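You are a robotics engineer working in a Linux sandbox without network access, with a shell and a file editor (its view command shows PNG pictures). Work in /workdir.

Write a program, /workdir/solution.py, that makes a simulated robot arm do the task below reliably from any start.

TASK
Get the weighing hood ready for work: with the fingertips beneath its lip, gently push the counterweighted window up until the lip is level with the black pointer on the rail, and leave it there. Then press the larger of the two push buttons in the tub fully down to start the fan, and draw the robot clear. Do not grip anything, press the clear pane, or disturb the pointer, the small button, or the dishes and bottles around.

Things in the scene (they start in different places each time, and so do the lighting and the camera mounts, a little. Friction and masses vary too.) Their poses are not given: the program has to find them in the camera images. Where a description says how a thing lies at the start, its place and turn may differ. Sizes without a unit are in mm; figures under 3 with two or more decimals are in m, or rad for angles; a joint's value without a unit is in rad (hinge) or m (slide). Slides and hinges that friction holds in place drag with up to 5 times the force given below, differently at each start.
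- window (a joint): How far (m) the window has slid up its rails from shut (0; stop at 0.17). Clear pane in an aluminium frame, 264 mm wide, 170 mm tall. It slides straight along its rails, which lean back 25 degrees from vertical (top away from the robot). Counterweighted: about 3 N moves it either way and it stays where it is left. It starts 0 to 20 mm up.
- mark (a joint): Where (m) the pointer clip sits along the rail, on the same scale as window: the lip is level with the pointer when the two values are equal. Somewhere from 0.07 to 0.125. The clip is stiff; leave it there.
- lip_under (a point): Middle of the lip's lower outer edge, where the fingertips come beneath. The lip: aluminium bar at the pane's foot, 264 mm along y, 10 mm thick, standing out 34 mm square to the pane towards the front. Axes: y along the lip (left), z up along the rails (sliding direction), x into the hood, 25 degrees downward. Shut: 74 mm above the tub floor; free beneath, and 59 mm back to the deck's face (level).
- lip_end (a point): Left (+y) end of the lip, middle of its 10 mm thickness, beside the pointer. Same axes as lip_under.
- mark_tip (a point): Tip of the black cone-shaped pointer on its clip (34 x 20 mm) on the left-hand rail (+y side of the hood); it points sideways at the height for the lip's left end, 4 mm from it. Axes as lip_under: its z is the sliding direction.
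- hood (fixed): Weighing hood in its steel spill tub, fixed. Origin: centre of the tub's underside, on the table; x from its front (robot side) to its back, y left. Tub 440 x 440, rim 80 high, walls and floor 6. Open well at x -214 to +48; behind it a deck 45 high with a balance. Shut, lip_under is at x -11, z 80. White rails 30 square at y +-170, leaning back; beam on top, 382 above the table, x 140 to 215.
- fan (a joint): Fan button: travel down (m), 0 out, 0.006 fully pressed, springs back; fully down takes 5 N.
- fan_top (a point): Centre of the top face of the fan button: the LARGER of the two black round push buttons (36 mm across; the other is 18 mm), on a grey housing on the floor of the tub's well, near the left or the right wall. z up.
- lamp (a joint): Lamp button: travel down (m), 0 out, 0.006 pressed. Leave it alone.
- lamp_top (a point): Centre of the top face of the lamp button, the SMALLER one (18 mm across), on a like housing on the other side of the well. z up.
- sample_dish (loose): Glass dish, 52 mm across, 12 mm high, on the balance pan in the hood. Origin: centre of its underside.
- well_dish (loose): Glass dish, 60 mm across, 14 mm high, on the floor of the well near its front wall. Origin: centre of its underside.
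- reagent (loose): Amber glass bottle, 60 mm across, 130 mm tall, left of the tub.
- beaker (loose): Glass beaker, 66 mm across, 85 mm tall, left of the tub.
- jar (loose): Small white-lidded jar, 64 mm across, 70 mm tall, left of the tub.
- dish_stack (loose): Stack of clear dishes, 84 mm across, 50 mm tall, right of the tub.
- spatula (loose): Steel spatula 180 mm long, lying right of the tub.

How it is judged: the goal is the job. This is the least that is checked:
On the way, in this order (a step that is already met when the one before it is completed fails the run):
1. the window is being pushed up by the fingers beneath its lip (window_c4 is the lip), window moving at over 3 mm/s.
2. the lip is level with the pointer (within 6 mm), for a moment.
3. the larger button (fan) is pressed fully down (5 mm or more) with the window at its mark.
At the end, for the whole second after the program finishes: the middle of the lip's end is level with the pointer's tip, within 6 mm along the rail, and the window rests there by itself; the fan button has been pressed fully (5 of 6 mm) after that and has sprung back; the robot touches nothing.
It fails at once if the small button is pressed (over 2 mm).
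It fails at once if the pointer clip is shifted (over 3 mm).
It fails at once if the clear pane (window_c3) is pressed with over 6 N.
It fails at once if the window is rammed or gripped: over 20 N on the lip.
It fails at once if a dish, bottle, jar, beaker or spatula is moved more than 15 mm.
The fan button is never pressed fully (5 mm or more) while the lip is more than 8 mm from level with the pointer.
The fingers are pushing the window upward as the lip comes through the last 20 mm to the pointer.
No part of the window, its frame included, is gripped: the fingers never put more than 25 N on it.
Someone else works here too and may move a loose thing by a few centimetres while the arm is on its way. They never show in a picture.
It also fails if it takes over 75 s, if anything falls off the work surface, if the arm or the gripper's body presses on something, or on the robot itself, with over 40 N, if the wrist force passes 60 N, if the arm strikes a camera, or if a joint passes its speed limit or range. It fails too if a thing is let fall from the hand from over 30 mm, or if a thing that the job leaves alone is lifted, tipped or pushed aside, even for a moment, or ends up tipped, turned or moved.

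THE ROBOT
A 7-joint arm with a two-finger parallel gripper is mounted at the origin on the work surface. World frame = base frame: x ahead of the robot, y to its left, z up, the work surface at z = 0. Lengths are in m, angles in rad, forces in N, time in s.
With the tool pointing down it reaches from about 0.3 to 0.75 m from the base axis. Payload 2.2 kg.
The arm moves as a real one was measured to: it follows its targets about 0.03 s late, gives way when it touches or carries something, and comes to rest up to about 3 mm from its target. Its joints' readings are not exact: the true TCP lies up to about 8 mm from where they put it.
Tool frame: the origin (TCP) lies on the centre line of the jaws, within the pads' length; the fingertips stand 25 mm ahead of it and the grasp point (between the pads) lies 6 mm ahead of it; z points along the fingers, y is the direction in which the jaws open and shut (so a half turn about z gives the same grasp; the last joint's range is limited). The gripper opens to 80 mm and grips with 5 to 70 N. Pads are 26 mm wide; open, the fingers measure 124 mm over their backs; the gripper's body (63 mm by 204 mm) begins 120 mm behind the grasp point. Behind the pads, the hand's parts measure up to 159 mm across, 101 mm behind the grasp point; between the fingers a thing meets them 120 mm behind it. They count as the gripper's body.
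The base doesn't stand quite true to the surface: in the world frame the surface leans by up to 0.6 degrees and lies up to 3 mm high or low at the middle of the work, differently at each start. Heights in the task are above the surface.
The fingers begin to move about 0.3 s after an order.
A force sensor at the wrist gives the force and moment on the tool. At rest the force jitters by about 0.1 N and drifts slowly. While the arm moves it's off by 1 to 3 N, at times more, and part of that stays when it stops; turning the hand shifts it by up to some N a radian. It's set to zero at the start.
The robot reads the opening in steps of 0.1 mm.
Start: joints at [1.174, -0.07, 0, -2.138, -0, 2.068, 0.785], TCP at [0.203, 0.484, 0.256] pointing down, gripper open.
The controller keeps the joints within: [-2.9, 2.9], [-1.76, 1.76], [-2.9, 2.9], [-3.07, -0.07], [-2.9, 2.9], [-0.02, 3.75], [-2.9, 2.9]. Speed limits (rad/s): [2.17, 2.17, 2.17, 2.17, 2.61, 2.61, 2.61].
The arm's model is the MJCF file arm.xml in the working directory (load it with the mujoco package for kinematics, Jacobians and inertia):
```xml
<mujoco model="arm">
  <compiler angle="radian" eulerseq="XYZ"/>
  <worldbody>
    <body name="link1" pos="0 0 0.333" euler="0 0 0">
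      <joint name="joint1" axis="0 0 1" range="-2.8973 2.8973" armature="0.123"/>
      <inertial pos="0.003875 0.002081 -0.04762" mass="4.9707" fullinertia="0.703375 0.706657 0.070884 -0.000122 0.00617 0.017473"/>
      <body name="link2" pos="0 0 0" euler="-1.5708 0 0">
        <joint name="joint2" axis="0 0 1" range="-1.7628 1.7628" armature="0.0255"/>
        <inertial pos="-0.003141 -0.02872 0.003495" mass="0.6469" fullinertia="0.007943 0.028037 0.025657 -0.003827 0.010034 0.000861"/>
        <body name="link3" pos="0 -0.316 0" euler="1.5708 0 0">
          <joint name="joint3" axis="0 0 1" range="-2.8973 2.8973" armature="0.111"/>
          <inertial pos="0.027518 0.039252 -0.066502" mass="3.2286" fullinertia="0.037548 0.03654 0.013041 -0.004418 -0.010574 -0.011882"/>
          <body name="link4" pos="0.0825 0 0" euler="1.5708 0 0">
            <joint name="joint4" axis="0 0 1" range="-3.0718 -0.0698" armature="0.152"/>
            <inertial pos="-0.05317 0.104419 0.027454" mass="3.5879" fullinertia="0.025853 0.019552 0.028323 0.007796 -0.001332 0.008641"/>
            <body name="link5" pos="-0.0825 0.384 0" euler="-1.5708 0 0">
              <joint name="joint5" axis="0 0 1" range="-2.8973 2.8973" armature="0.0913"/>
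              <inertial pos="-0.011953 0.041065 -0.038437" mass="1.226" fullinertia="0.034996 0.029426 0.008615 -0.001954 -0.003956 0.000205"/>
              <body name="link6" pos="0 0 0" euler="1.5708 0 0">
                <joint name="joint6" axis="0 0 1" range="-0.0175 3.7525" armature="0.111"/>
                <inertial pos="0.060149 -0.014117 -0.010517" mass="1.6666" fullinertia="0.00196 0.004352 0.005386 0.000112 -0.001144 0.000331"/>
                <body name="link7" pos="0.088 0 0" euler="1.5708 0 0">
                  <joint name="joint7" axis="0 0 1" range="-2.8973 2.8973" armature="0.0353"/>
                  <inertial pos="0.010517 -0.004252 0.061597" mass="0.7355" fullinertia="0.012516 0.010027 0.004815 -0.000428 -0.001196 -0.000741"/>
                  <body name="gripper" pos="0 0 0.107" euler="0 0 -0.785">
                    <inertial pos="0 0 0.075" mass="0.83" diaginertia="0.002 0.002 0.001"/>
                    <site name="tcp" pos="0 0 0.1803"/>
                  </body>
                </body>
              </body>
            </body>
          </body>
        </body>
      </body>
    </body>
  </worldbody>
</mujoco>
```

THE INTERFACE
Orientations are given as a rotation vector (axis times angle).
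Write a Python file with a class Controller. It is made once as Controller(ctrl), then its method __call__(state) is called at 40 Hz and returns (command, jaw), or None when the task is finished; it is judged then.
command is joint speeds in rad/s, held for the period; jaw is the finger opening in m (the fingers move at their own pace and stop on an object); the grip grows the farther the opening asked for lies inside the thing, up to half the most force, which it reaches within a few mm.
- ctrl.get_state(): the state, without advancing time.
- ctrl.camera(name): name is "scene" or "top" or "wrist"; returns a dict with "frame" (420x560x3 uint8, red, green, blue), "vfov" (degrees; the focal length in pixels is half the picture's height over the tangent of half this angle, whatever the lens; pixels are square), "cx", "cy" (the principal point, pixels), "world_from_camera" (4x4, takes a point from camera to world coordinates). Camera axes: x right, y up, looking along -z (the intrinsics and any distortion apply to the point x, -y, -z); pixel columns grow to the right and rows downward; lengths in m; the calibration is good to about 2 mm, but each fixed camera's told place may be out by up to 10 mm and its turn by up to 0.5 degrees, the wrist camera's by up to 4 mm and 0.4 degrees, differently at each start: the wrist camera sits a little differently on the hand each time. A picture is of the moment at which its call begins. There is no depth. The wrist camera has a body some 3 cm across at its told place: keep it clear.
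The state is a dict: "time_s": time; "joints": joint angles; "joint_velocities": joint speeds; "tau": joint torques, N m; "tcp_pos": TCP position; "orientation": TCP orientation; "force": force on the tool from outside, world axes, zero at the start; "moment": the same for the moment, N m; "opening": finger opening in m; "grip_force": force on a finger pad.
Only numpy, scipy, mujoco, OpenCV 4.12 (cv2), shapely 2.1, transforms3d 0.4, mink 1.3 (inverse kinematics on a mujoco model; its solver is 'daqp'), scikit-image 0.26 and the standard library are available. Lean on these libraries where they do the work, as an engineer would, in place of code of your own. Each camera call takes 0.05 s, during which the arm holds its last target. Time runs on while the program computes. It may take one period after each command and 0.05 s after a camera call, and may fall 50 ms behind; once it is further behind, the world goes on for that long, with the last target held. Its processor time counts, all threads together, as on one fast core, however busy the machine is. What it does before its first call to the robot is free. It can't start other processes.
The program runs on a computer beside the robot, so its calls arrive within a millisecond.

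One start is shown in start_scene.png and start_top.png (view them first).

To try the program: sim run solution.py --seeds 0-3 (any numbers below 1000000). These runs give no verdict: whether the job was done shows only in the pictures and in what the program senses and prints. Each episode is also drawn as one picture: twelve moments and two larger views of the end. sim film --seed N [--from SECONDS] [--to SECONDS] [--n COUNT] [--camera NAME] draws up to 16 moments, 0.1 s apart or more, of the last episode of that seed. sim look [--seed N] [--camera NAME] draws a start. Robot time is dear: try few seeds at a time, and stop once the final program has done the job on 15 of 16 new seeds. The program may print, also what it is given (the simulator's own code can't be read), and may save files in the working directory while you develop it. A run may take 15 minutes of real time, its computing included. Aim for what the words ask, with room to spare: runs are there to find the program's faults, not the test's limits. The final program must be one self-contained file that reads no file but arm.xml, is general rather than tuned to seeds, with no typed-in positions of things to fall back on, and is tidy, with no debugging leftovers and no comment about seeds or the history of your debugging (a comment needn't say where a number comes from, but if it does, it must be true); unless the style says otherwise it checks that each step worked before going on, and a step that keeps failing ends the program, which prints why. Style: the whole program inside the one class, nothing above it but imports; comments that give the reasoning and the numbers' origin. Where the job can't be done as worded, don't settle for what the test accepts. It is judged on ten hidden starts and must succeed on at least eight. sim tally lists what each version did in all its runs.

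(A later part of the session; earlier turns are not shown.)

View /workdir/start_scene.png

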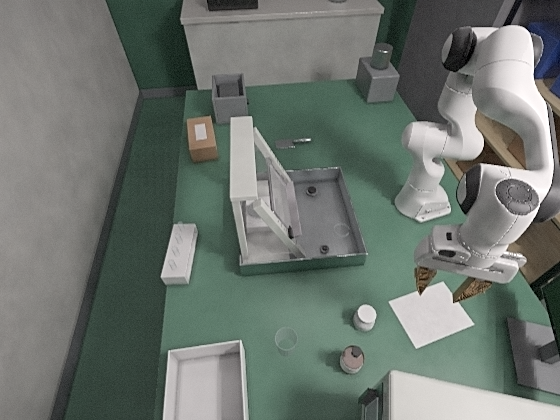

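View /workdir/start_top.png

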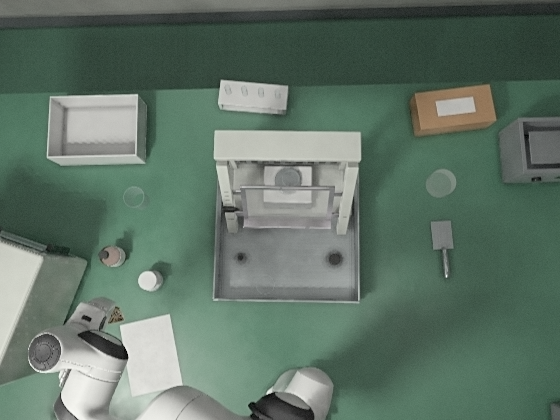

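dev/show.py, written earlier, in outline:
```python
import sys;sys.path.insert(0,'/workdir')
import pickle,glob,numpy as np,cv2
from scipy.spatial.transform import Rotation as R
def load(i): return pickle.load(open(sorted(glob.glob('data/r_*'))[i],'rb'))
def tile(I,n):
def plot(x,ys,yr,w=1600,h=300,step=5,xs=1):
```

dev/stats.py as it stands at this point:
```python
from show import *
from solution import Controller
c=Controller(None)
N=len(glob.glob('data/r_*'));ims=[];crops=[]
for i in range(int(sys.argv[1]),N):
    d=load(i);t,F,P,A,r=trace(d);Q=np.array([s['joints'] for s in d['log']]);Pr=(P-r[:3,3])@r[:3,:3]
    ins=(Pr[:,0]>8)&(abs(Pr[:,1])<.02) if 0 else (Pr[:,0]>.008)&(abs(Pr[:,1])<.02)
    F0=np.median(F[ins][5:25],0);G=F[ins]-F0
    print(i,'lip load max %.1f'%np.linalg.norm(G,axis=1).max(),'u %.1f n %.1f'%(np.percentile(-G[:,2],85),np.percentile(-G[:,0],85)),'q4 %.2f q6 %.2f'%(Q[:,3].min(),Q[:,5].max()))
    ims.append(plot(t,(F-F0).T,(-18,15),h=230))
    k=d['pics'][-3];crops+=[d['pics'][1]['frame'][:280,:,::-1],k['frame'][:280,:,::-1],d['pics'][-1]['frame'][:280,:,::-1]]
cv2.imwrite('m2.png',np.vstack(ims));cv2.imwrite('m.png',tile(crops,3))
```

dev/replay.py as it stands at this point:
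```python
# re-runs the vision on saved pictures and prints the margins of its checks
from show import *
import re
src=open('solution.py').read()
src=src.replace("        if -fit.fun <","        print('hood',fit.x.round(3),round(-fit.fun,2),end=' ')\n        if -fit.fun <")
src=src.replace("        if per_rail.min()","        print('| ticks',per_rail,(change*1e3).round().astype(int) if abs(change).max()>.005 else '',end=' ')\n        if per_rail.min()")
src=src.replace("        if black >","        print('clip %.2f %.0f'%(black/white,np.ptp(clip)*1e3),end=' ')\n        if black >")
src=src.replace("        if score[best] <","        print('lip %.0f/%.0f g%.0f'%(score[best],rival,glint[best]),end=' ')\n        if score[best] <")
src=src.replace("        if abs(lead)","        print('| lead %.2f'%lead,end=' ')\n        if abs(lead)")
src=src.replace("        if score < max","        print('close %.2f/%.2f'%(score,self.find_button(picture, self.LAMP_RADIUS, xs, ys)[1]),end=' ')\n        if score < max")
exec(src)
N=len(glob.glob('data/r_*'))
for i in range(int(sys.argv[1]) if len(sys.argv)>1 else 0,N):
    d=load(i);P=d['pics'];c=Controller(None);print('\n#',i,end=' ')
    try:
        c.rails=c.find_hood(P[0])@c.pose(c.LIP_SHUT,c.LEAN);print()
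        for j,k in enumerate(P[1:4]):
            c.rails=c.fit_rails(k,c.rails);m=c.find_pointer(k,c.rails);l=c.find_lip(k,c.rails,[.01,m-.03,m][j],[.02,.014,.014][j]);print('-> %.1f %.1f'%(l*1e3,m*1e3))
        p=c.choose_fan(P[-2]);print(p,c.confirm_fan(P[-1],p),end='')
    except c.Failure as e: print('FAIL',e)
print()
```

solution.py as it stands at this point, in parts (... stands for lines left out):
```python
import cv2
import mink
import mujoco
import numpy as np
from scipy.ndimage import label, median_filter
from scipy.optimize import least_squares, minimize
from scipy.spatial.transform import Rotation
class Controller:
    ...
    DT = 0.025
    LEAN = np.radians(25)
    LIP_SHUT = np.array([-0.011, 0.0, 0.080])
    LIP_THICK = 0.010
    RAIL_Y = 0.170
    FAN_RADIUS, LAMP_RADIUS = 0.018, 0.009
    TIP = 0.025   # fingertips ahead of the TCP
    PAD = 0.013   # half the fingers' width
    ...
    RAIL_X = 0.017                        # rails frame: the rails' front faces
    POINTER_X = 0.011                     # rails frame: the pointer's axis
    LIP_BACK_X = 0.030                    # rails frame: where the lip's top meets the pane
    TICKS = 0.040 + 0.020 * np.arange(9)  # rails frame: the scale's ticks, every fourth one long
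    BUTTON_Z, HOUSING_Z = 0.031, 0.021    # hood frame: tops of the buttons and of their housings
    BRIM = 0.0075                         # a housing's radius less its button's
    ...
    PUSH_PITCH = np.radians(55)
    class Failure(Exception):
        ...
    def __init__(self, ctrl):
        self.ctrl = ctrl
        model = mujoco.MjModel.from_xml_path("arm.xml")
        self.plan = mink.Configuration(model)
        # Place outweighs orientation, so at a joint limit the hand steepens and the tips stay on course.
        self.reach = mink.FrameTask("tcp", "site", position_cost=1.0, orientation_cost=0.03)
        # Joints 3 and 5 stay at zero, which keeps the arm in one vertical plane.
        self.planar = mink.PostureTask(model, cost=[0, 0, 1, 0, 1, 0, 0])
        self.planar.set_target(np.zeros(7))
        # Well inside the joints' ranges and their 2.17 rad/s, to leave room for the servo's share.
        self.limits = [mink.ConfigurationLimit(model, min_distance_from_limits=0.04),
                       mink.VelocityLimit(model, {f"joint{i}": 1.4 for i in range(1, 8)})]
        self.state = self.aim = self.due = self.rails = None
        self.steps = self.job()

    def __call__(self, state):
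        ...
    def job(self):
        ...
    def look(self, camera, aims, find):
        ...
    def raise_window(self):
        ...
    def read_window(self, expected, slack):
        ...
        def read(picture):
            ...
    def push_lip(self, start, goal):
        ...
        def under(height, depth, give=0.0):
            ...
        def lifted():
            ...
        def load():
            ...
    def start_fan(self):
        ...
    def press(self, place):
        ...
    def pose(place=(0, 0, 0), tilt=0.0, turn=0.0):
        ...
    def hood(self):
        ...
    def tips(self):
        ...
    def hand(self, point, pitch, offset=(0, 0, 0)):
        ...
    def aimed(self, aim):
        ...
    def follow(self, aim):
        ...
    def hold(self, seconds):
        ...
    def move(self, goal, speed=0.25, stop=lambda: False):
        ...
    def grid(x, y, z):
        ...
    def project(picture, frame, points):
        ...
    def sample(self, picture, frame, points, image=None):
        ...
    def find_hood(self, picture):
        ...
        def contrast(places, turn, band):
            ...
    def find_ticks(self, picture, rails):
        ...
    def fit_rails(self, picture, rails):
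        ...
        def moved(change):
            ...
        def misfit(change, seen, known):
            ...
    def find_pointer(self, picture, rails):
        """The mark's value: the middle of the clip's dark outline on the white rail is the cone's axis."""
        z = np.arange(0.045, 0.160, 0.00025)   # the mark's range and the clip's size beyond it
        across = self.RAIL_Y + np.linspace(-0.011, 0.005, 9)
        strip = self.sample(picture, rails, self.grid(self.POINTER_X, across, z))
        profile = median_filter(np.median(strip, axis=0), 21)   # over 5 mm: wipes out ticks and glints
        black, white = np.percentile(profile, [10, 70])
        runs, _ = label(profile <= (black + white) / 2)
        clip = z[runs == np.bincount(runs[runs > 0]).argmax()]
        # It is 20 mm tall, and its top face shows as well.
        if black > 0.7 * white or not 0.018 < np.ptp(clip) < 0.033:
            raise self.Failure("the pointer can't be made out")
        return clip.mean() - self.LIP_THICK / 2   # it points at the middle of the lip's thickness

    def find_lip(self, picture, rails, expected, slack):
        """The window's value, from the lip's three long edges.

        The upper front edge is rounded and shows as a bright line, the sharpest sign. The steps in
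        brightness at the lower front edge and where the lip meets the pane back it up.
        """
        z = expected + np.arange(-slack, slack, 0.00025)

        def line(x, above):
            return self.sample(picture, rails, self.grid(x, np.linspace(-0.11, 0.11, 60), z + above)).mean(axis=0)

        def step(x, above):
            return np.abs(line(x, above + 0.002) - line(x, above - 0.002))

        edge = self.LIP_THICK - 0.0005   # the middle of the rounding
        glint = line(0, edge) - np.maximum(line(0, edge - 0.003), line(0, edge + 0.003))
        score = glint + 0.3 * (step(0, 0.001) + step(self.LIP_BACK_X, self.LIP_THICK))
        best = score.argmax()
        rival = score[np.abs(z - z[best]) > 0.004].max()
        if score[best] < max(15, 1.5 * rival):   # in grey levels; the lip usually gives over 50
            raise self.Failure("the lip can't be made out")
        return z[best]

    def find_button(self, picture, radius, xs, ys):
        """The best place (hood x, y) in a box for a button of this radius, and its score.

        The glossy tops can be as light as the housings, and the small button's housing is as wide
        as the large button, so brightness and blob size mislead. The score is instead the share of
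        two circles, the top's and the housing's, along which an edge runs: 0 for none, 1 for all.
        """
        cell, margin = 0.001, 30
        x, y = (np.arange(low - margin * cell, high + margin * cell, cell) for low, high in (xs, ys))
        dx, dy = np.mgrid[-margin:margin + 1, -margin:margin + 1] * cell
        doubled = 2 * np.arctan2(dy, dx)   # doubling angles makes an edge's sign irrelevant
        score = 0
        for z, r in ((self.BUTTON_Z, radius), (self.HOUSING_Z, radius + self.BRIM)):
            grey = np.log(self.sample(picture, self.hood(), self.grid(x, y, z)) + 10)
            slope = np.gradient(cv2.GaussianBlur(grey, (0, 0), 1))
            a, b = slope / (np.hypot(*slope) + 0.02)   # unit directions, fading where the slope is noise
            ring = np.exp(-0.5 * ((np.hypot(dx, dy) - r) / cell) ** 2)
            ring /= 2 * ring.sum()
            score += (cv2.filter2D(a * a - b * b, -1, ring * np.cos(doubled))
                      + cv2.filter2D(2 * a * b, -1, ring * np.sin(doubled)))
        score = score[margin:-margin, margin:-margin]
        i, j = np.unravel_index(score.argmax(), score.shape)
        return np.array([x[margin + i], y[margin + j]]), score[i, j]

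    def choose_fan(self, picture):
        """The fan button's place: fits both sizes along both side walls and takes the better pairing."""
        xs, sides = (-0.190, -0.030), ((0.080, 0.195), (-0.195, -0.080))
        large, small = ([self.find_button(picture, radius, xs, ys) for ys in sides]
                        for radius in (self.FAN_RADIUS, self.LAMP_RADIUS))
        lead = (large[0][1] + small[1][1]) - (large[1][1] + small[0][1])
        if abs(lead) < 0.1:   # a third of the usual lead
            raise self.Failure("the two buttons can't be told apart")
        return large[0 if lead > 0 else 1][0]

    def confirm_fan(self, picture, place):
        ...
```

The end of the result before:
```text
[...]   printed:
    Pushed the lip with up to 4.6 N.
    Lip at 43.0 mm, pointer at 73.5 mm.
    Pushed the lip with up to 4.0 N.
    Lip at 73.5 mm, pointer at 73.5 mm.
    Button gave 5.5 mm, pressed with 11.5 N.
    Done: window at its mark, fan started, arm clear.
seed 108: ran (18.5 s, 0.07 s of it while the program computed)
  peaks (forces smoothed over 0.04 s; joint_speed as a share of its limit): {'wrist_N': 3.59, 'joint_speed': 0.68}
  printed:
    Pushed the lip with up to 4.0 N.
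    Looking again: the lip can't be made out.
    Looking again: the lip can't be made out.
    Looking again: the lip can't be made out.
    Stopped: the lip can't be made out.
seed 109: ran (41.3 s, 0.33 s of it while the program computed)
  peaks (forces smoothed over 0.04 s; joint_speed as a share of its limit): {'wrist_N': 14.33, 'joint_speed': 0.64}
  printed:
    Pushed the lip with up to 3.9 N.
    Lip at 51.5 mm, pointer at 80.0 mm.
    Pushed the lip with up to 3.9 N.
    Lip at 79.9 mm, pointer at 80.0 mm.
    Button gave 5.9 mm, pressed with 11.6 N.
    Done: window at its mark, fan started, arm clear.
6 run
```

```bash
cd /workdir; cat solution.py dev/tail.py > dev/try.py; sim run dev/try.py --seeds 108 | grep -v drawn; python dev/replay.py 5; python dev/show.py -1
```

View /workdir/m.png

```text
seed 108: ran (18.77 s, 0.34 s of it while the program computed)
  peaks (forces smoothed over 0.04 s; joint_speed as a share of its limit): {'wrist_N': 3.58, 'joint_speed': 0.68}
  printed:
    Pushed the lip with up to 3.8 N.
    Looking again: the lip can't be made out.
    Looking again: the lip can't be made out.
    Looking again: the lip can't be made out.
    Stopped: the lip can't be made out.
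    data/r_1799227011257.pkl
1 run

# 5 hood [ 0.495 -0.015 -0.06 ] 0.76 
| ticks [9 7] [ 2 10 -8  8  3  1] clip 0.37 29 lip 34/17 g8 -> 5.3 74.0
| ticks [8 6]  clip 0.36 29 lip 22/17 g11 FAIL the lip can't be made out
```

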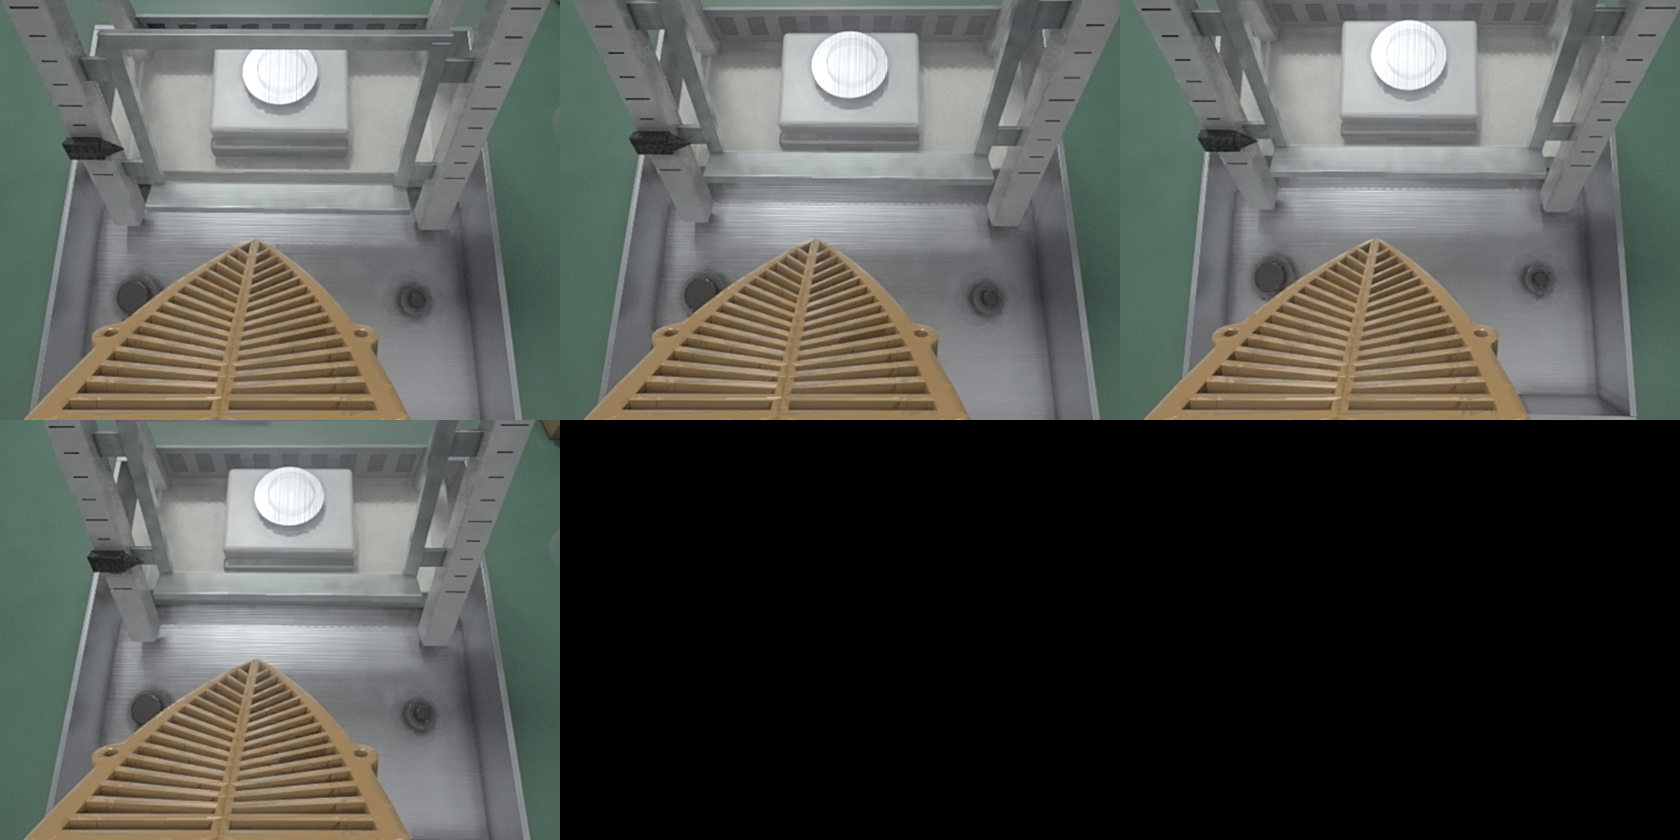

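```bash
cd /workdir; cat > dev/lipset.py <<'E'
from show import *
from solution import Controller
def dataset():
    S=[];c=Controller(None)
    for i in range(len(glob.glob('data/r_*'))):
        d=load(i);P=d['pics'];r=c.find_hood(P[0])@c.pose(c.LIP_SHUT,c.LEAN)
        for j,k in enumerate(P[1:]):
            try: r=c.fit_rails(k,r);m=c.find_pointer(k,r)
            except c.Failure: continue
            e,sl=(.01,.02) if j==0 else (m-.03,.014) if j==1 or i==5 else (m,.014)
            S.append((i,j,k,r,e,sl))
    d=pickle.load(open(sorted(glob.glob('data/p1*'))[0],'rb'));k=[k for k in d['pics'] if k['name']=='wrist'][2]
    S.append((-1,0,k,c.fit_rails(k,c.find_hood(d['pics'][0])@c.pose(c.LIP_SHUT,c.LEAN)),.01,.02))
    return S
if __name__=='__main__':
    S=dataset();pickle.dump(S,open('data/lipset.pkl','wb'));c=Controller(None);pl=[];im=[]
    for i,j,k,r,e,sl in S:
        if i in(5,-1) or (i==3) or (i==2 and j==0):
            z=e+np.arange(-.025,.06,.00025);pl.append(plot(z*1e3,[c.sample(k,r,c.grid(0,np.linspace(-.11,.11,60),z)).mean(0)],(40,250),w=800,h=200,step=50,xs=5))
            pl.append(cv2.cvtColor(cv2.resize(c.sample(k,r,c.grid(0,np.arange(.2,-.2,-.0005),z[::-1])).T.astype(np.uint8),(800,200)),cv2.COLOR_GRAY2BGR))
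    cv2.imwrite('m2.png',tile(pl,2))
E
python dev/lipset.py
```

View /workdir/m2.png

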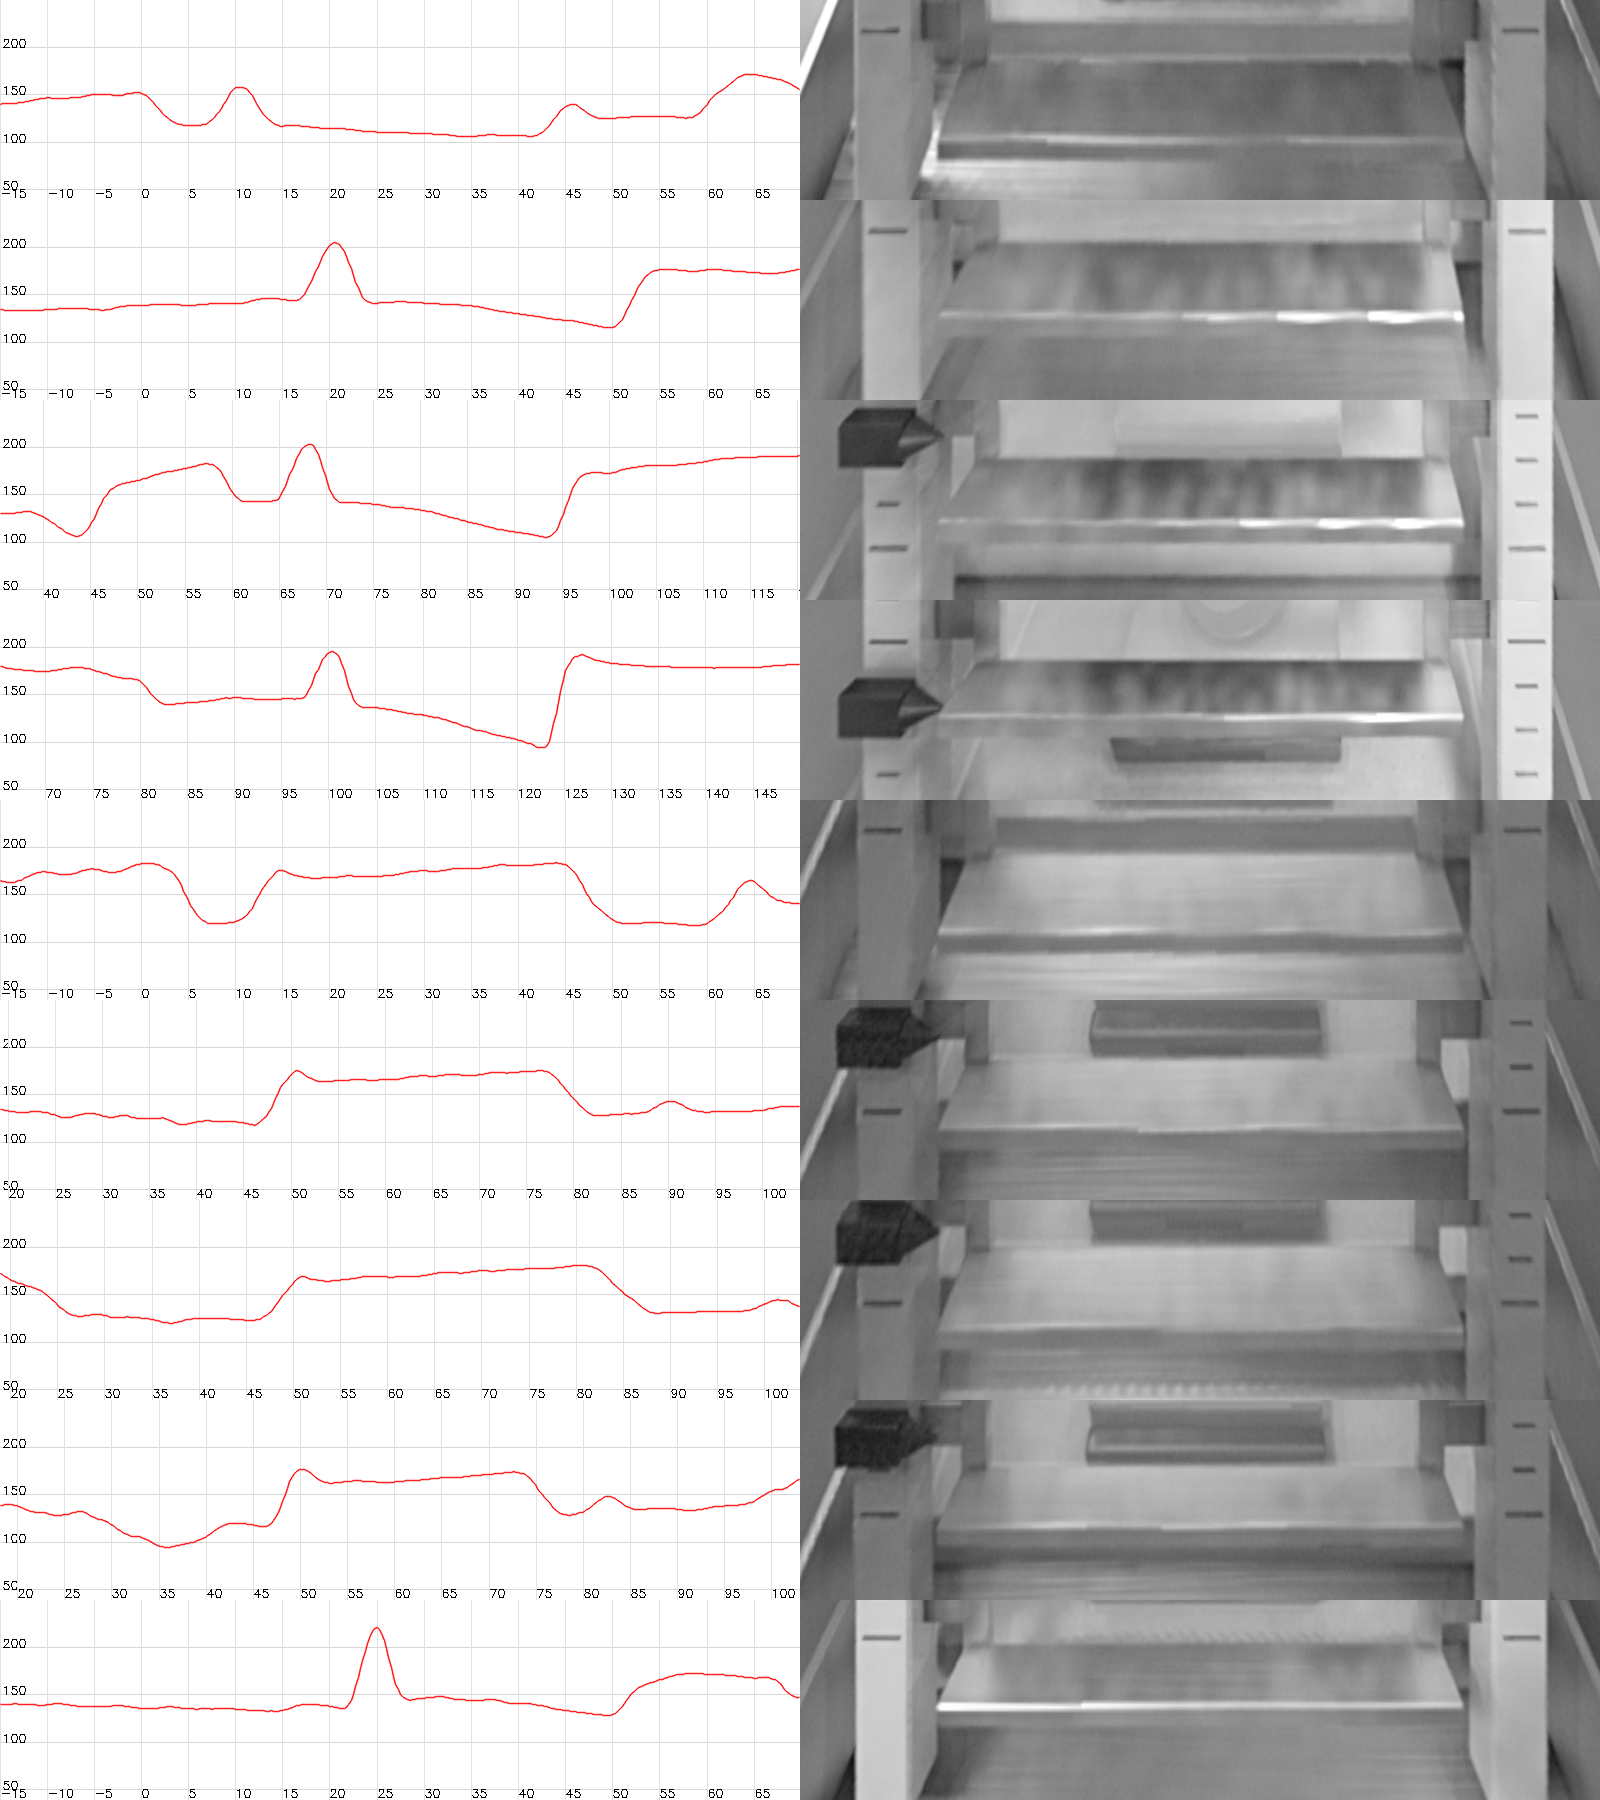

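```bash
cd /workdir; cat > dev/lip2.py <<'E'
from show import *
from solution import Controller
c=Controller(None)
for i,j,k,r,e,sl in pickle.load(open('data/lipset.pkl','rb')):
    z=e+np.arange(-.03,.03,.00025);y=np.linspace(-.11,.11,60)
    line=lambda x,a:c.sample(k,r,c.grid(x,y,z+a))
    rise=(line(0,.0095)-line(0,.0065)).mean(0)
    back=np.abs(line(.030,.012)-line(.030,.008)).mean(0)
    top=np.array([line(x,.010).mean(0) for x in np.arange(.004,.027,.003)])
    rough=np.abs(np.diff(top,axis=0)).max(0)
    o=[]
    for s in(rise+.5*back-rough,rise+.3*back-rough, rise+.5*back-.5*rough):
        b=s.argmax();rv=np.where(abs(z-z[b])>.004,s,-99);o.append('%.1f %3.0f/%3.0f@%+3.0f'%(z[b]*1e3,s[b],rv.max(),(z[rv.argmax()]-z[b])*1e3))
    try: old='%.1f'%(c.find_lip(k,r,e,sl)*1e3)
    except c.Failure: old='-'
    print(i,j,old,'|',' | '.join(o),'| rise %.0f back %.0f rough %.0f'%(rise[b],back[b],rough[b]))
E
python dev/lip2.py
```

```text
0 0 5.3 | 5.0  74/ 28@+34 | 5.0  69/ 26@+34 | 5.0  77/ 36@+34 | rise 67 back 25 rough 5
0 1 58.9 | 58.6  91/ 36@+28 | 58.6  83/ 36@+28 | 58.6  93/ 43@+28 | rise 75 back 41 rough 4
0 2 93.6 | 93.6 119/ 70@+25 | 93.6 105/ 69@+25 | 93.6 121/ 72@+25 | rise 88 back 71 rough 4
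0 3 93.5 | 93.5 114/ 84@+19 | 93.5  97/ 84@+19 | 93.5 115/ 85@+19 | rise 76 back 81 rough 3
0 5 93.3 | 92.5  69/ -3@ +8 | 92.5  65/ -4@ +8 | 92.5  72/  2@-18 | rise 64 back 21 rough 5
1 0 10.8 | 10.5  61/  6@ -6 | 10.5  60/  6@ -6 | 10.8  64/ 13@ -6 | rise 62 back 9 rough 6
1 1 74.8 | 74.5  88/ 68@+27 | 74.5  76/ 67@+27 | 74.5  90/ 68@+27 | rise 64 back 58 rough 6
1 2 109.1 | 109.1  90/ 67@+23 | 109.1  77/ 67@+23 | 109.1  92/ 68@+23 | rise 63 back 64 rough 5
2 0 1.0 | 0.8  42/  7@+34 | 0.5  39/  6@+35 | 0.8  44/ 19@+35 | rise 36 back 18 rough 3
2 1 61.8 | 61.8  81/ 57@+29 | 61.8  70/ 56@+29 | 61.8  83/ 63@+29 | rise 59 back 53 rough 5
2 2 93.5 | 118.0 113/108@-25 | 118.0 112/ 85@-25 | 118.0 114/111@-25 | rise 112 back 5 rough 1
3 0 10.8 | 10.8  66/ 16@-31 | 10.8  59/  3@-31 | 10.8  69/ 25@-31 | rise 53 back 36 rough 5
3 1 58.4 | 58.6  75/ 57@+29 | 58.4  65/ 56@+29 | 58.6  78/ 59@+29 | rise 55 back 55 rough 7
3 2 90.9 | 116.6  95/ 84@-26 | 116.6  94/ 67@-26 | 116.6  95/ 88@-26 | rise 94 back 4 rough 2
4 0 0.5 | 0.3  69/ 23@+34 | 0.0  64/ 23@+34 | 0.3  70/ 32@+34 | rise 59 back 27 rough 3
4 1 62.4 | 62.1  96/ 52@+28 | 62.1  88/ 51@+28 | 62.1  99/ 55@+28 | rise 80 back 42 rough 5
4 2 90.6 | 90.6 119/ 86@+25 | 90.6 103/ 85@+25 | 90.6 121/ 87@+25 | rise 83 back 79 rough 4
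5 0 5.3 | 5.0  59/  2@ +5 | 4.8  50/ -1@ +5 | 5.0  62/  6@+19 | rise 43 back 44 rough 6
5 1 - | 40.9  58/  3@ +4 | 40.9  52/ -1@ +5 | 40.9  60/  5@ +4 | rise 47 back 31 rough 5
5 2 - | 41.1  48/  5@ +5 | 41.1  42/  1@ +5 | 41.1  51/  8@ +4 | rise 36 back 33 rough 5
5 3 - | 40.4  67/ 18@+33 | 40.4  62/ 13@+33 | 40.4  69/ 24@+33 | rise 57 back 27 rough 3
-1 0 15.8 | 15.3  87/ 36@-30 | 15.3  84/ 19@-30 | 15.3  90/ 38@-30 | rise 84 back 18 rough 5
```

```bash
cd /workdir; python - <<'E'
s=open('solution.py').read()
i=s.index("    def find_lip(");j=s.index("    def find_button(")
s=s[:i]+'''    def find_lip(self, picture, rails, expected, slack):
        """The window's value, from the lip's top face.

        The face may be lighter or darker than its surroundings, but its rounded front edge catches
        the light and is brighter than the front face below; the face itself is even; and it ends in
        a step of either sign at the pane. Asking for all three rules out shadows and the deck's edges.
        """
        z = expected + np.arange(-slack, slack, 0.00025)
        top = self.LIP_THICK

        def line(x, above):
            return self.sample(picture, rails, self.grid(x, np.linspace(-0.11, 0.11, 60), z + above))

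        front = (line(0, top - 0.0005) - line(0, top - 0.0035)).mean(axis=0)
        face = [line(x, top).mean(axis=0) for x in np.arange(0.004, self.LIP_BACK_X - 0.003, 0.003)]
        uneven = np.abs(np.diff(face, axis=0)).max(axis=0)
        back = np.abs(line(self.LIP_BACK_X, top + 0.002) - line(self.LIP_BACK_X, top - 0.002)).mean(axis=0)
        # In grey levels. The 10 lets a faint back edge pass; the lip usually scores over 30.
        score = np.sqrt(np.maximum(front - uneven, 0) * (back + 10))
        best = score.argmax()
        rival = score[np.abs(z - z[best]) > 0.004].max()
        if score[best] < max(15, 1.25 * rival):
            raise self.Failure("the lip can't be made out")
        return z[best]

'''+s[j:]
open('solution.py','w').write(s)
E
cat > dev/lip3.py <<'E'
from show import *
src=open('solution.py').read().replace("        if score[best] <","        print('%.1f %3.0f/%3.0f'%(z[best]*1e3,score[best],rival),end=' | ')\n        if score[best] <");exec(src)
c=Controller(None)
for i,j,k,r,e,sl in pickle.load(open('data/lipset.pkl','rb')):
    print(i,j,end=': ')
    for s in(sl,.035):
        try:c.find_lip(k,r,e,s)
        except c.Failure: print('REJ',end='')
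    print()
E
python dev/lip3.py; sed -i "s/print('lip %.0f\/%.0f g%.0f'%(score\[best\],rival,glint\[best\])/print('lip %.0f\/%.0f'%(score[best],rival)/" dev/replay.py
```

```text
0 0: 5.5  48/  0 | 5.5  48/ 22 | 
0 1: 58.9  61/  0 | 58.9  61/ 21 | 
0 2: 93.6  82/  0 | 93.6  82/ 30 | 
0 3: 93.5  82/  0 | 93.5  82/ 33 | 
0 5: 93.3  46/  0 | 93.3  46/  0 | 
1 0: 10.8  33/  8 | 10.8  33/ 10 | 
1 1: 74.8  63/  0 | 74.8  63/ 31 | 
1 2: 109.1  65/  0 | 109.1  65/ 29 | 
2 0: 1.3  31/  0 | 1.3  31/  8 | 
2 1: 62.0  59/  0 | 62.0  59/ 28 | 
2 2: 93.5  79/  0 | 93.5  79/ 41 | 
3 0: 11.0  48/  0 | 11.0  48/ 28 | 
3 1: 58.6  55/  0 | 58.6  55/ 26 | 
3 2: 90.9  63/  0 | 90.9  63/ 36 | 
4 0: 0.5  45/  0 | 0.5  45/ 17 | 
4 1: 62.4  64/  0 | 62.4  64/ 26 | 
4 2: 90.9  84/  0 | 90.9  84/ 34 | 
5 0: 5.0  45/  0 | 5.0  45/  0 | 
5 1: 41.1  42/  0 | 41.1  42/  0 | 
5 2: 41.1  37/  0 | 41.1  37/  0 | 
5 3: 40.9  46/  0 | 40.9  46/ 15 | 
-1 0: 15.5  49/  0 | 15.5  49/ 18 |
```

```bash
cd /workdir; cat solution.py dev/tail.py > dev/try.py; sim run dev/try.py --seeds 108 | grep -v drawn; python dev/replay.py 6; python dev/stats.py 6; python dev/show.py -1
```

View /workdir/m.png

View /workdir/m2.png

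```text
seed 108: ran (38.68 s, 0.36 s of it while the program computed)
  peaks (forces smoothed over 0.04 s; joint_speed as a share of its limit): {'wrist_N': 15.14, 'joint_speed': 0.67}
  printed:
    Pushed the lip with up to 4.0 N.
    Lip at 41.1 mm, pointer at 74.5 mm.
    Pushed the lip with up to 4.2 N.
    Lip at 74.0 mm, pointer at 74.0 mm.
    Button gave 5.8 mm, pressed with 11.6 N.
    Done: window at its mark, fan started, arm clear.
    data/r_1799227160757.pkl
1 run

# 6 hood [ 0.495 -0.015 -0.06 ] 0.76 
| ticks [9 7] [ 2 10 -8  7  3  1] clip 0.37 29 lip 44/0 -> 5.0 74.0
| ticks [8 6]  clip 0.37 30 lip 41/0 -> 41.0 74.5
| ticks [8 6]  clip 0.37 28 lip 30/0 -> 74.0 74.0
| lead 0.23 close 0.37/0.21 [-0.09   0.152] [-0.089  0.154]
6 lip load max 4.2 u 3.2 n 0.7 q4 -3.04 q6 3.72
```

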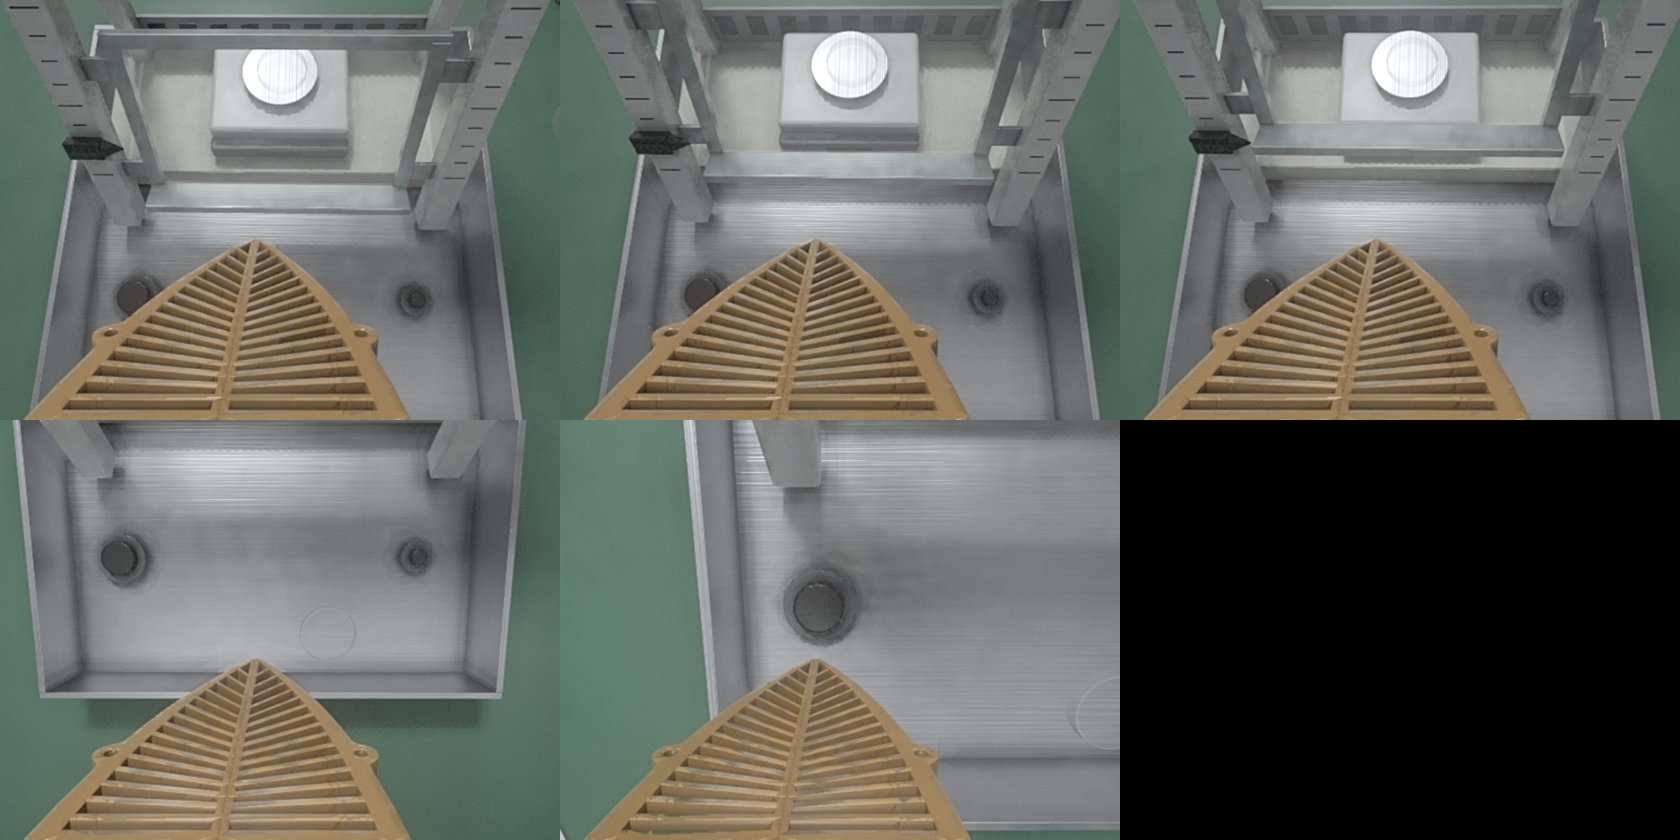

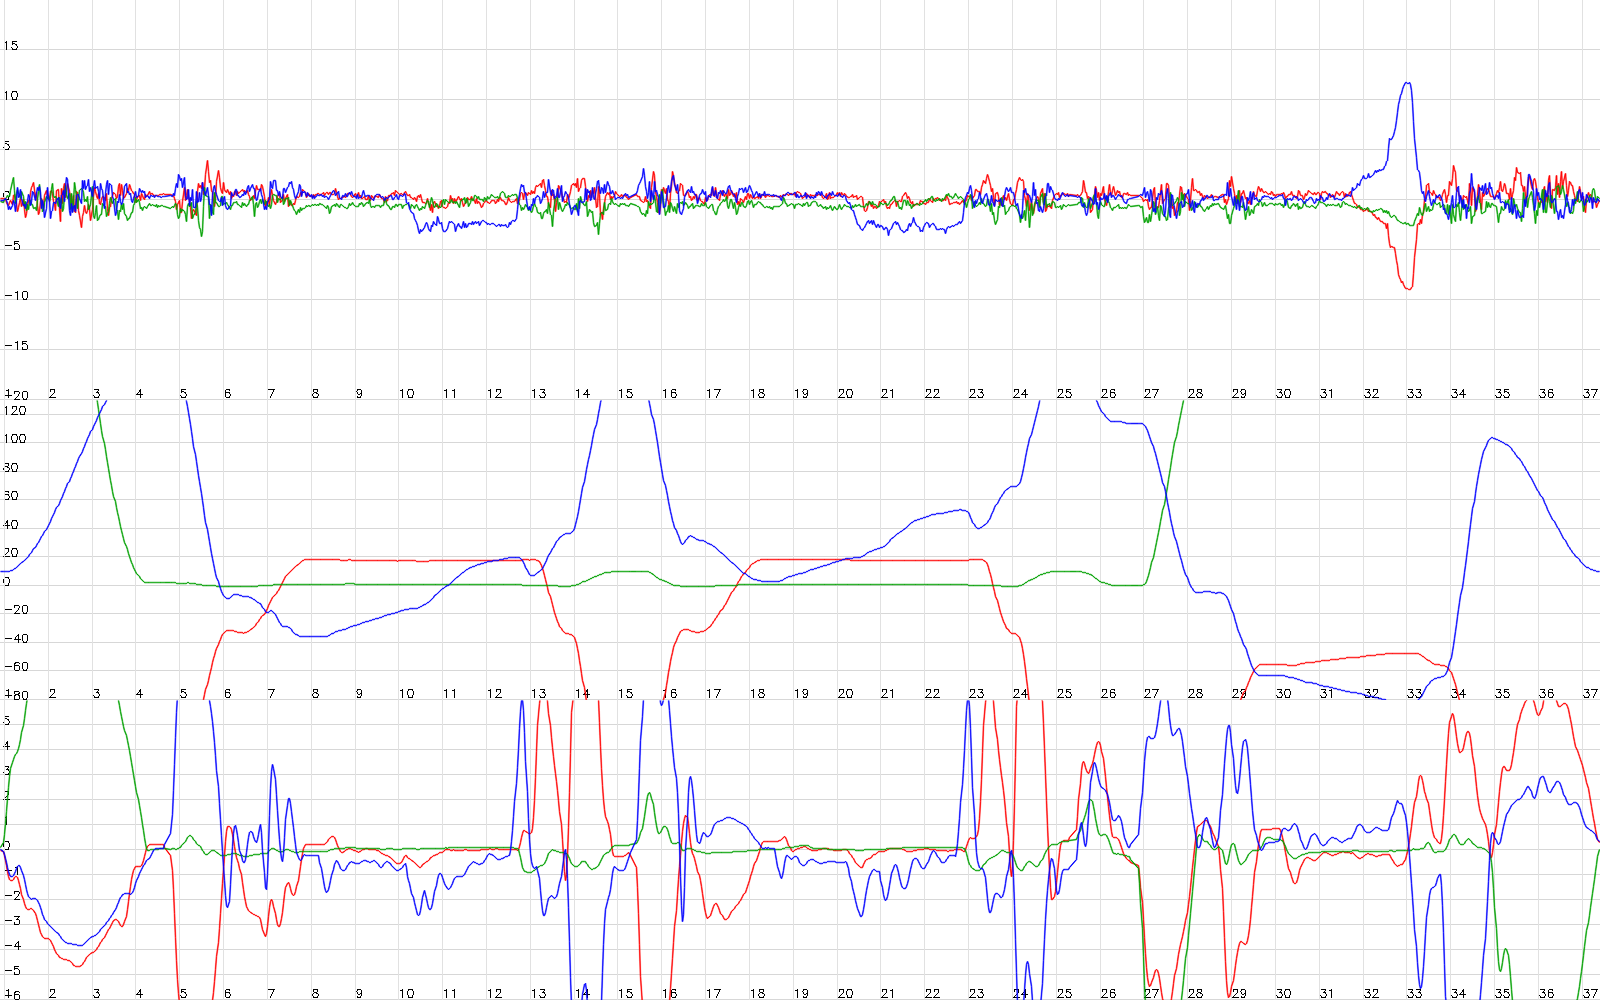

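```bash
cd /workdir; cat > dev/tau.py <<'E'
from show import *
import mujoco
from solution import Controller
from scipy.ndimage import uniform_filter1d as uf
np.set_printoptions(precision=1,suppress=True)
m=mujoco.MjModel.from_xml_path('arm.xml');D=mujoco.MjData(m);pl=[]
for i in(6,3):
    L=load(i)['log'];t=np.array([s['time_s'] for s in L]);res=[]
    for s in L:
        D.qpos[:]=s['joints'];D.qvel[:]=s['joint_velocities'];mujoco.mj_forward(m,D);res.append(s['tau']-D.qfrc_bias)
    res=uf(np.array(res),8,axis=0);q4=np.array([s['joints'][3] for s in L])
    pl.append(plot(t,[res[:,1],res[:,3],res[:,5],(q4+3)*20],(-10,10),step=2))
cv2.imwrite('m2.png',np.vstack(pl))
c=Controller(None)
for i in(0,1,2,3,4,6):
    d=load(i);P=d['pics'];c.rails=c.find_hood(P[0])@c.pose(c.LIP_SHUT,c.LEAN)
    for k in P[1:4]: c.rails=c.fit_rails(k,c.rails)
    o=[]
    for dr,b in((0,.0075),(-.0006,.0075),(-.0006,.008),(-.001,.008)):
        c.BRIM=b;xs,sides=(-.19,-.03),((.08,.195),(-.195,-.08))
        l,s=([c.find_button(P[-2],r+dr,xs,ys) for ys in sides] for r in(.018,.009));lead=l[0][1]+s[1][1]-l[1][1]-s[0][1];p=l[0 if lead>0 else 1][0];xs,ys=p[:,None]+[-.015,.015]
        o.append('%.2f %.2f/%.2f'%(abs(lead),c.find_button(P[-1],.018+dr,xs,ys)[1],c.find_button(P[-1],.009+dr,xs,ys)[1]))
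    print(i,o)
E
python dev/tau.py
```

View /workdir/m2.png

```text
0 ['0.30 0.43/0.22', '0.29 0.40/0.21', '0.30 0.41/0.21', '0.28 0.40/0.20']
1 ['0.30 0.42/0.20', '0.29 0.39/0.18', '0.29 0.40/0.19', '0.27 0.38/0.18']
2 ['0.37 0.38/0.19', '0.34 0.36/0.18', '0.34 0.37/0.18', '0.33 0.36/0.18']
3 ['0.34 0.42/0.18', '0.30 0.38/0.17', '0.28 0.40/0.18', '0.28 0.37/0.17']
4 ['0.35 0.43/0.26', '0.33 0.41/0.26', '0.36 0.43/0.26', '0.34 0.41/0.25']
6 ['0.23 0.37/0.21', '0.23 0.36/0.20', '0.22 0.37/0.20', '0.22 0.36/0.20']
```

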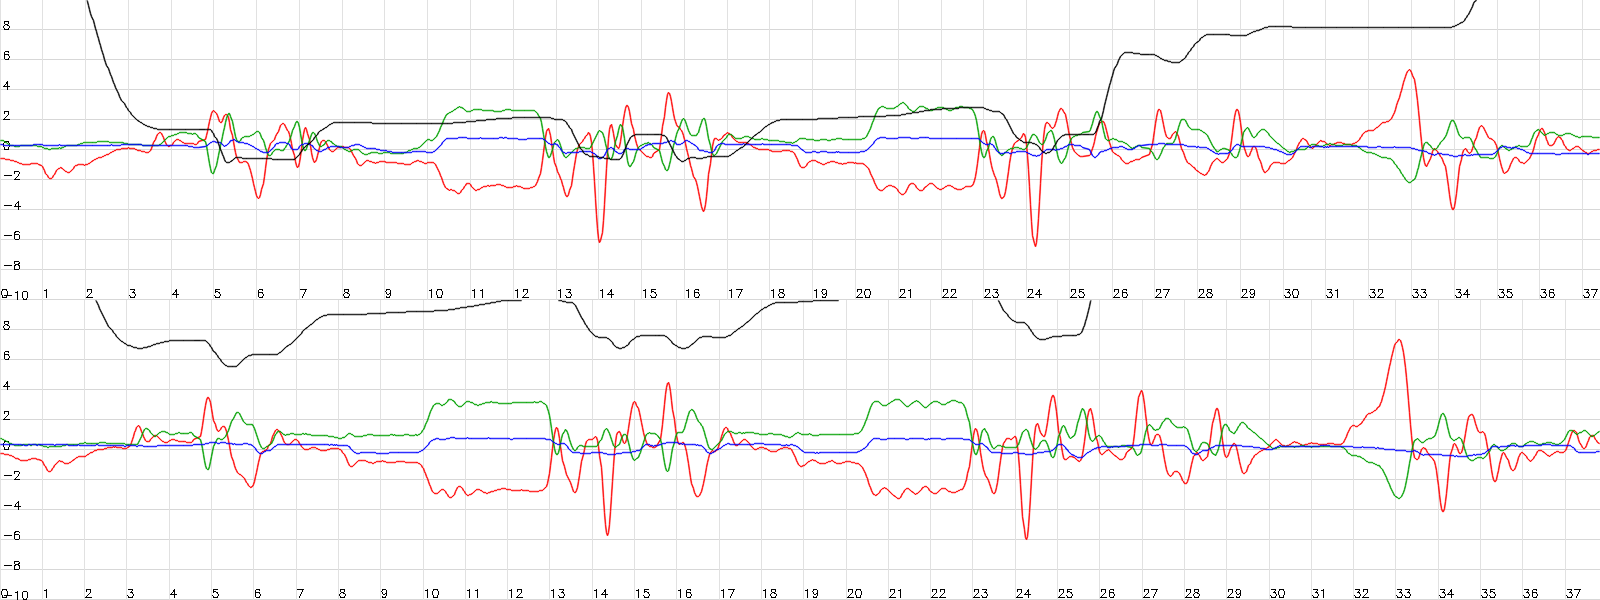

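```bash
cd /workdir; sed -i 's/min_distance_from_limits=0.04/min_distance_from_limits=0.05/; s/np.ptp(clip) < 0.033/np.ptp(clip) < 0.036/; s/# a third of the usual lead/# about a third of the usual lead/' solution.py; sim run solution.py --seeds 200-207 | grep -v drawn
```

```text
seed 200: ran (41.29 s, 0.42 s of it while the program computed)
  peaks (forces smoothed over 0.04 s; joint_speed as a share of its limit): {'wrist_N': 13.58, 'joint_speed': 0.5}
  printed:
    Pushed the lip with up to 4.3 N.
    Lip at 69.6 mm, pointer at 99.9 mm.
    Pushed the lip with up to 4.0 N.
    Lip at 100.0 mm, pointer at 99.5 mm.
    Button gave 6.2 mm, pressed with 11.0 N.
    Done: window at its mark, fan started, arm clear.
seed 201: ran (40.87 s, 0.44 s of it while the program computed)
  peaks (forces smoothed over 0.04 s; joint_speed as a share of its limit): {'wrist_N': 14.28, 'joint_speed': 0.55}
  printed:
    Pushed the lip with up to 4.1 N.
    Lip at 66.0 mm, pointer at 98.0 mm.
    Pushed the lip with up to 4.4 N.
    Lip at 98.1 mm, pointer at 97.9 mm.
    Button gave 6.3 mm, pressed with 11.8 N.
    Done: window at its mark, fan started, arm clear.
seed 202: ran (41.48 s, 0.48 s of it while the program computed)
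  peaks (forces smoothed over 0.04 s; joint_speed as a share of its limit): {'wrist_N': 14.35, 'joint_speed': 0.53}
  printed:
    Pushed the lip with up to 4.0 N.
    Lip at 58.5 mm, pointer at 93.1 mm.
    Pushed the lip with up to 4.5 N.
    Lip at 93.4 mm, pointer at 93.0 mm.
    Button gave 6.2 mm, pressed with 11.5 N.
    Done: window at its mark, fan started, arm clear.
seed 203: ran (39.69 s, 0.32 s of it while the program computed)
  peaks (forces smoothed over 0.04 s; joint_speed as a share of its limit): {'wrist_N': 13.76, 'joint_speed': 0.53}
  printed:
    Pushed the lip with up to 3.9 N.
    Lip at 86.3 mm, pointer at 118.1 mm.
    Pushed the lip with up to 4.3 N.
    Lip at 118.5 mm, pointer at 118.4 mm.
    Button gave 5.1 mm, pressed with 11.1 N.
    Done: window at its mark, fan started, arm clear.
seed 204: ran (40.69 s, 0.44 s of it while the program computed)
  peaks (forces smoothed over 0.04 s; joint_speed as a share of its limit): {'wrist_N': 13.32, 'joint_speed': 0.63}
  printed:
    Pushed the lip with up to 4.7 N.
    Lip at 49.2 mm, pointer at 81.0 mm.
    Pushed the lip with up to 4.4 N.
    Lip at 80.8 mm, pointer at 81.0 mm.
    Button gave 5.9 mm, pressed with 11.0 N.
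    Done: window at its mark, fan started, arm clear.
seed 205: ran (42.09 s, 0.37 s of it while the program computed)
  peaks (forces smoothed over 0.04 s; joint_speed as a share of its limit): {'wrist_N': 14.11, 'joint_speed': 0.51}
  printed:
    Pushed the lip with up to 4.1 N.
    Lip at 49.7 mm, pointer at 76.6 mm.
    Pushed the lip with up to 4.5 N.
    Lip at 76.4 mm, pointer at 76.1 mm.
    Button gave 6.2 mm, pressed with 11.6 N.
    Done: window at its mark, fan started, arm clear.
seed 206: ran (40.03 s, 0.25 s of it while the program computed)
  peaks (forces smoothed over 0.04 s; joint_speed as a share of its limit): {'wrist_N': 13.61, 'joint_speed': 0.47}
  printed:
    Pushed the lip with up to 4.1 N.
    Lip at 44.5 mm, pointer at 74.4 mm.
    Pushed the lip with up to 4.2 N.
    Lip at 74.4 mm, pointer at 74.5 mm.
    Button gave 6.3 mm, pressed with 11.0 N.
    Done: window at its mark, fan started, arm clear.
seed 207: ran (39.24 s, 0.32 s of it while the program computed)
  peaks (forces smoothed over 0.04 s; joint_speed as a share of its limit): {'wrist_N': 13.98, 'joint_speed': 0.63}
  printed:
    Pushed the lip with up to 4.6 N.
    Lip at 68.8 mm, pointer at 94.9 mm.
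    Pushed the lip with up to 3.8 N.
    Lip at 95.0 mm, pointer at 94.8 mm.
    Button gave 5.8 mm, pressed with 11.2 N.
    Done: window at its mark, fan started, arm clear.
8 run
```

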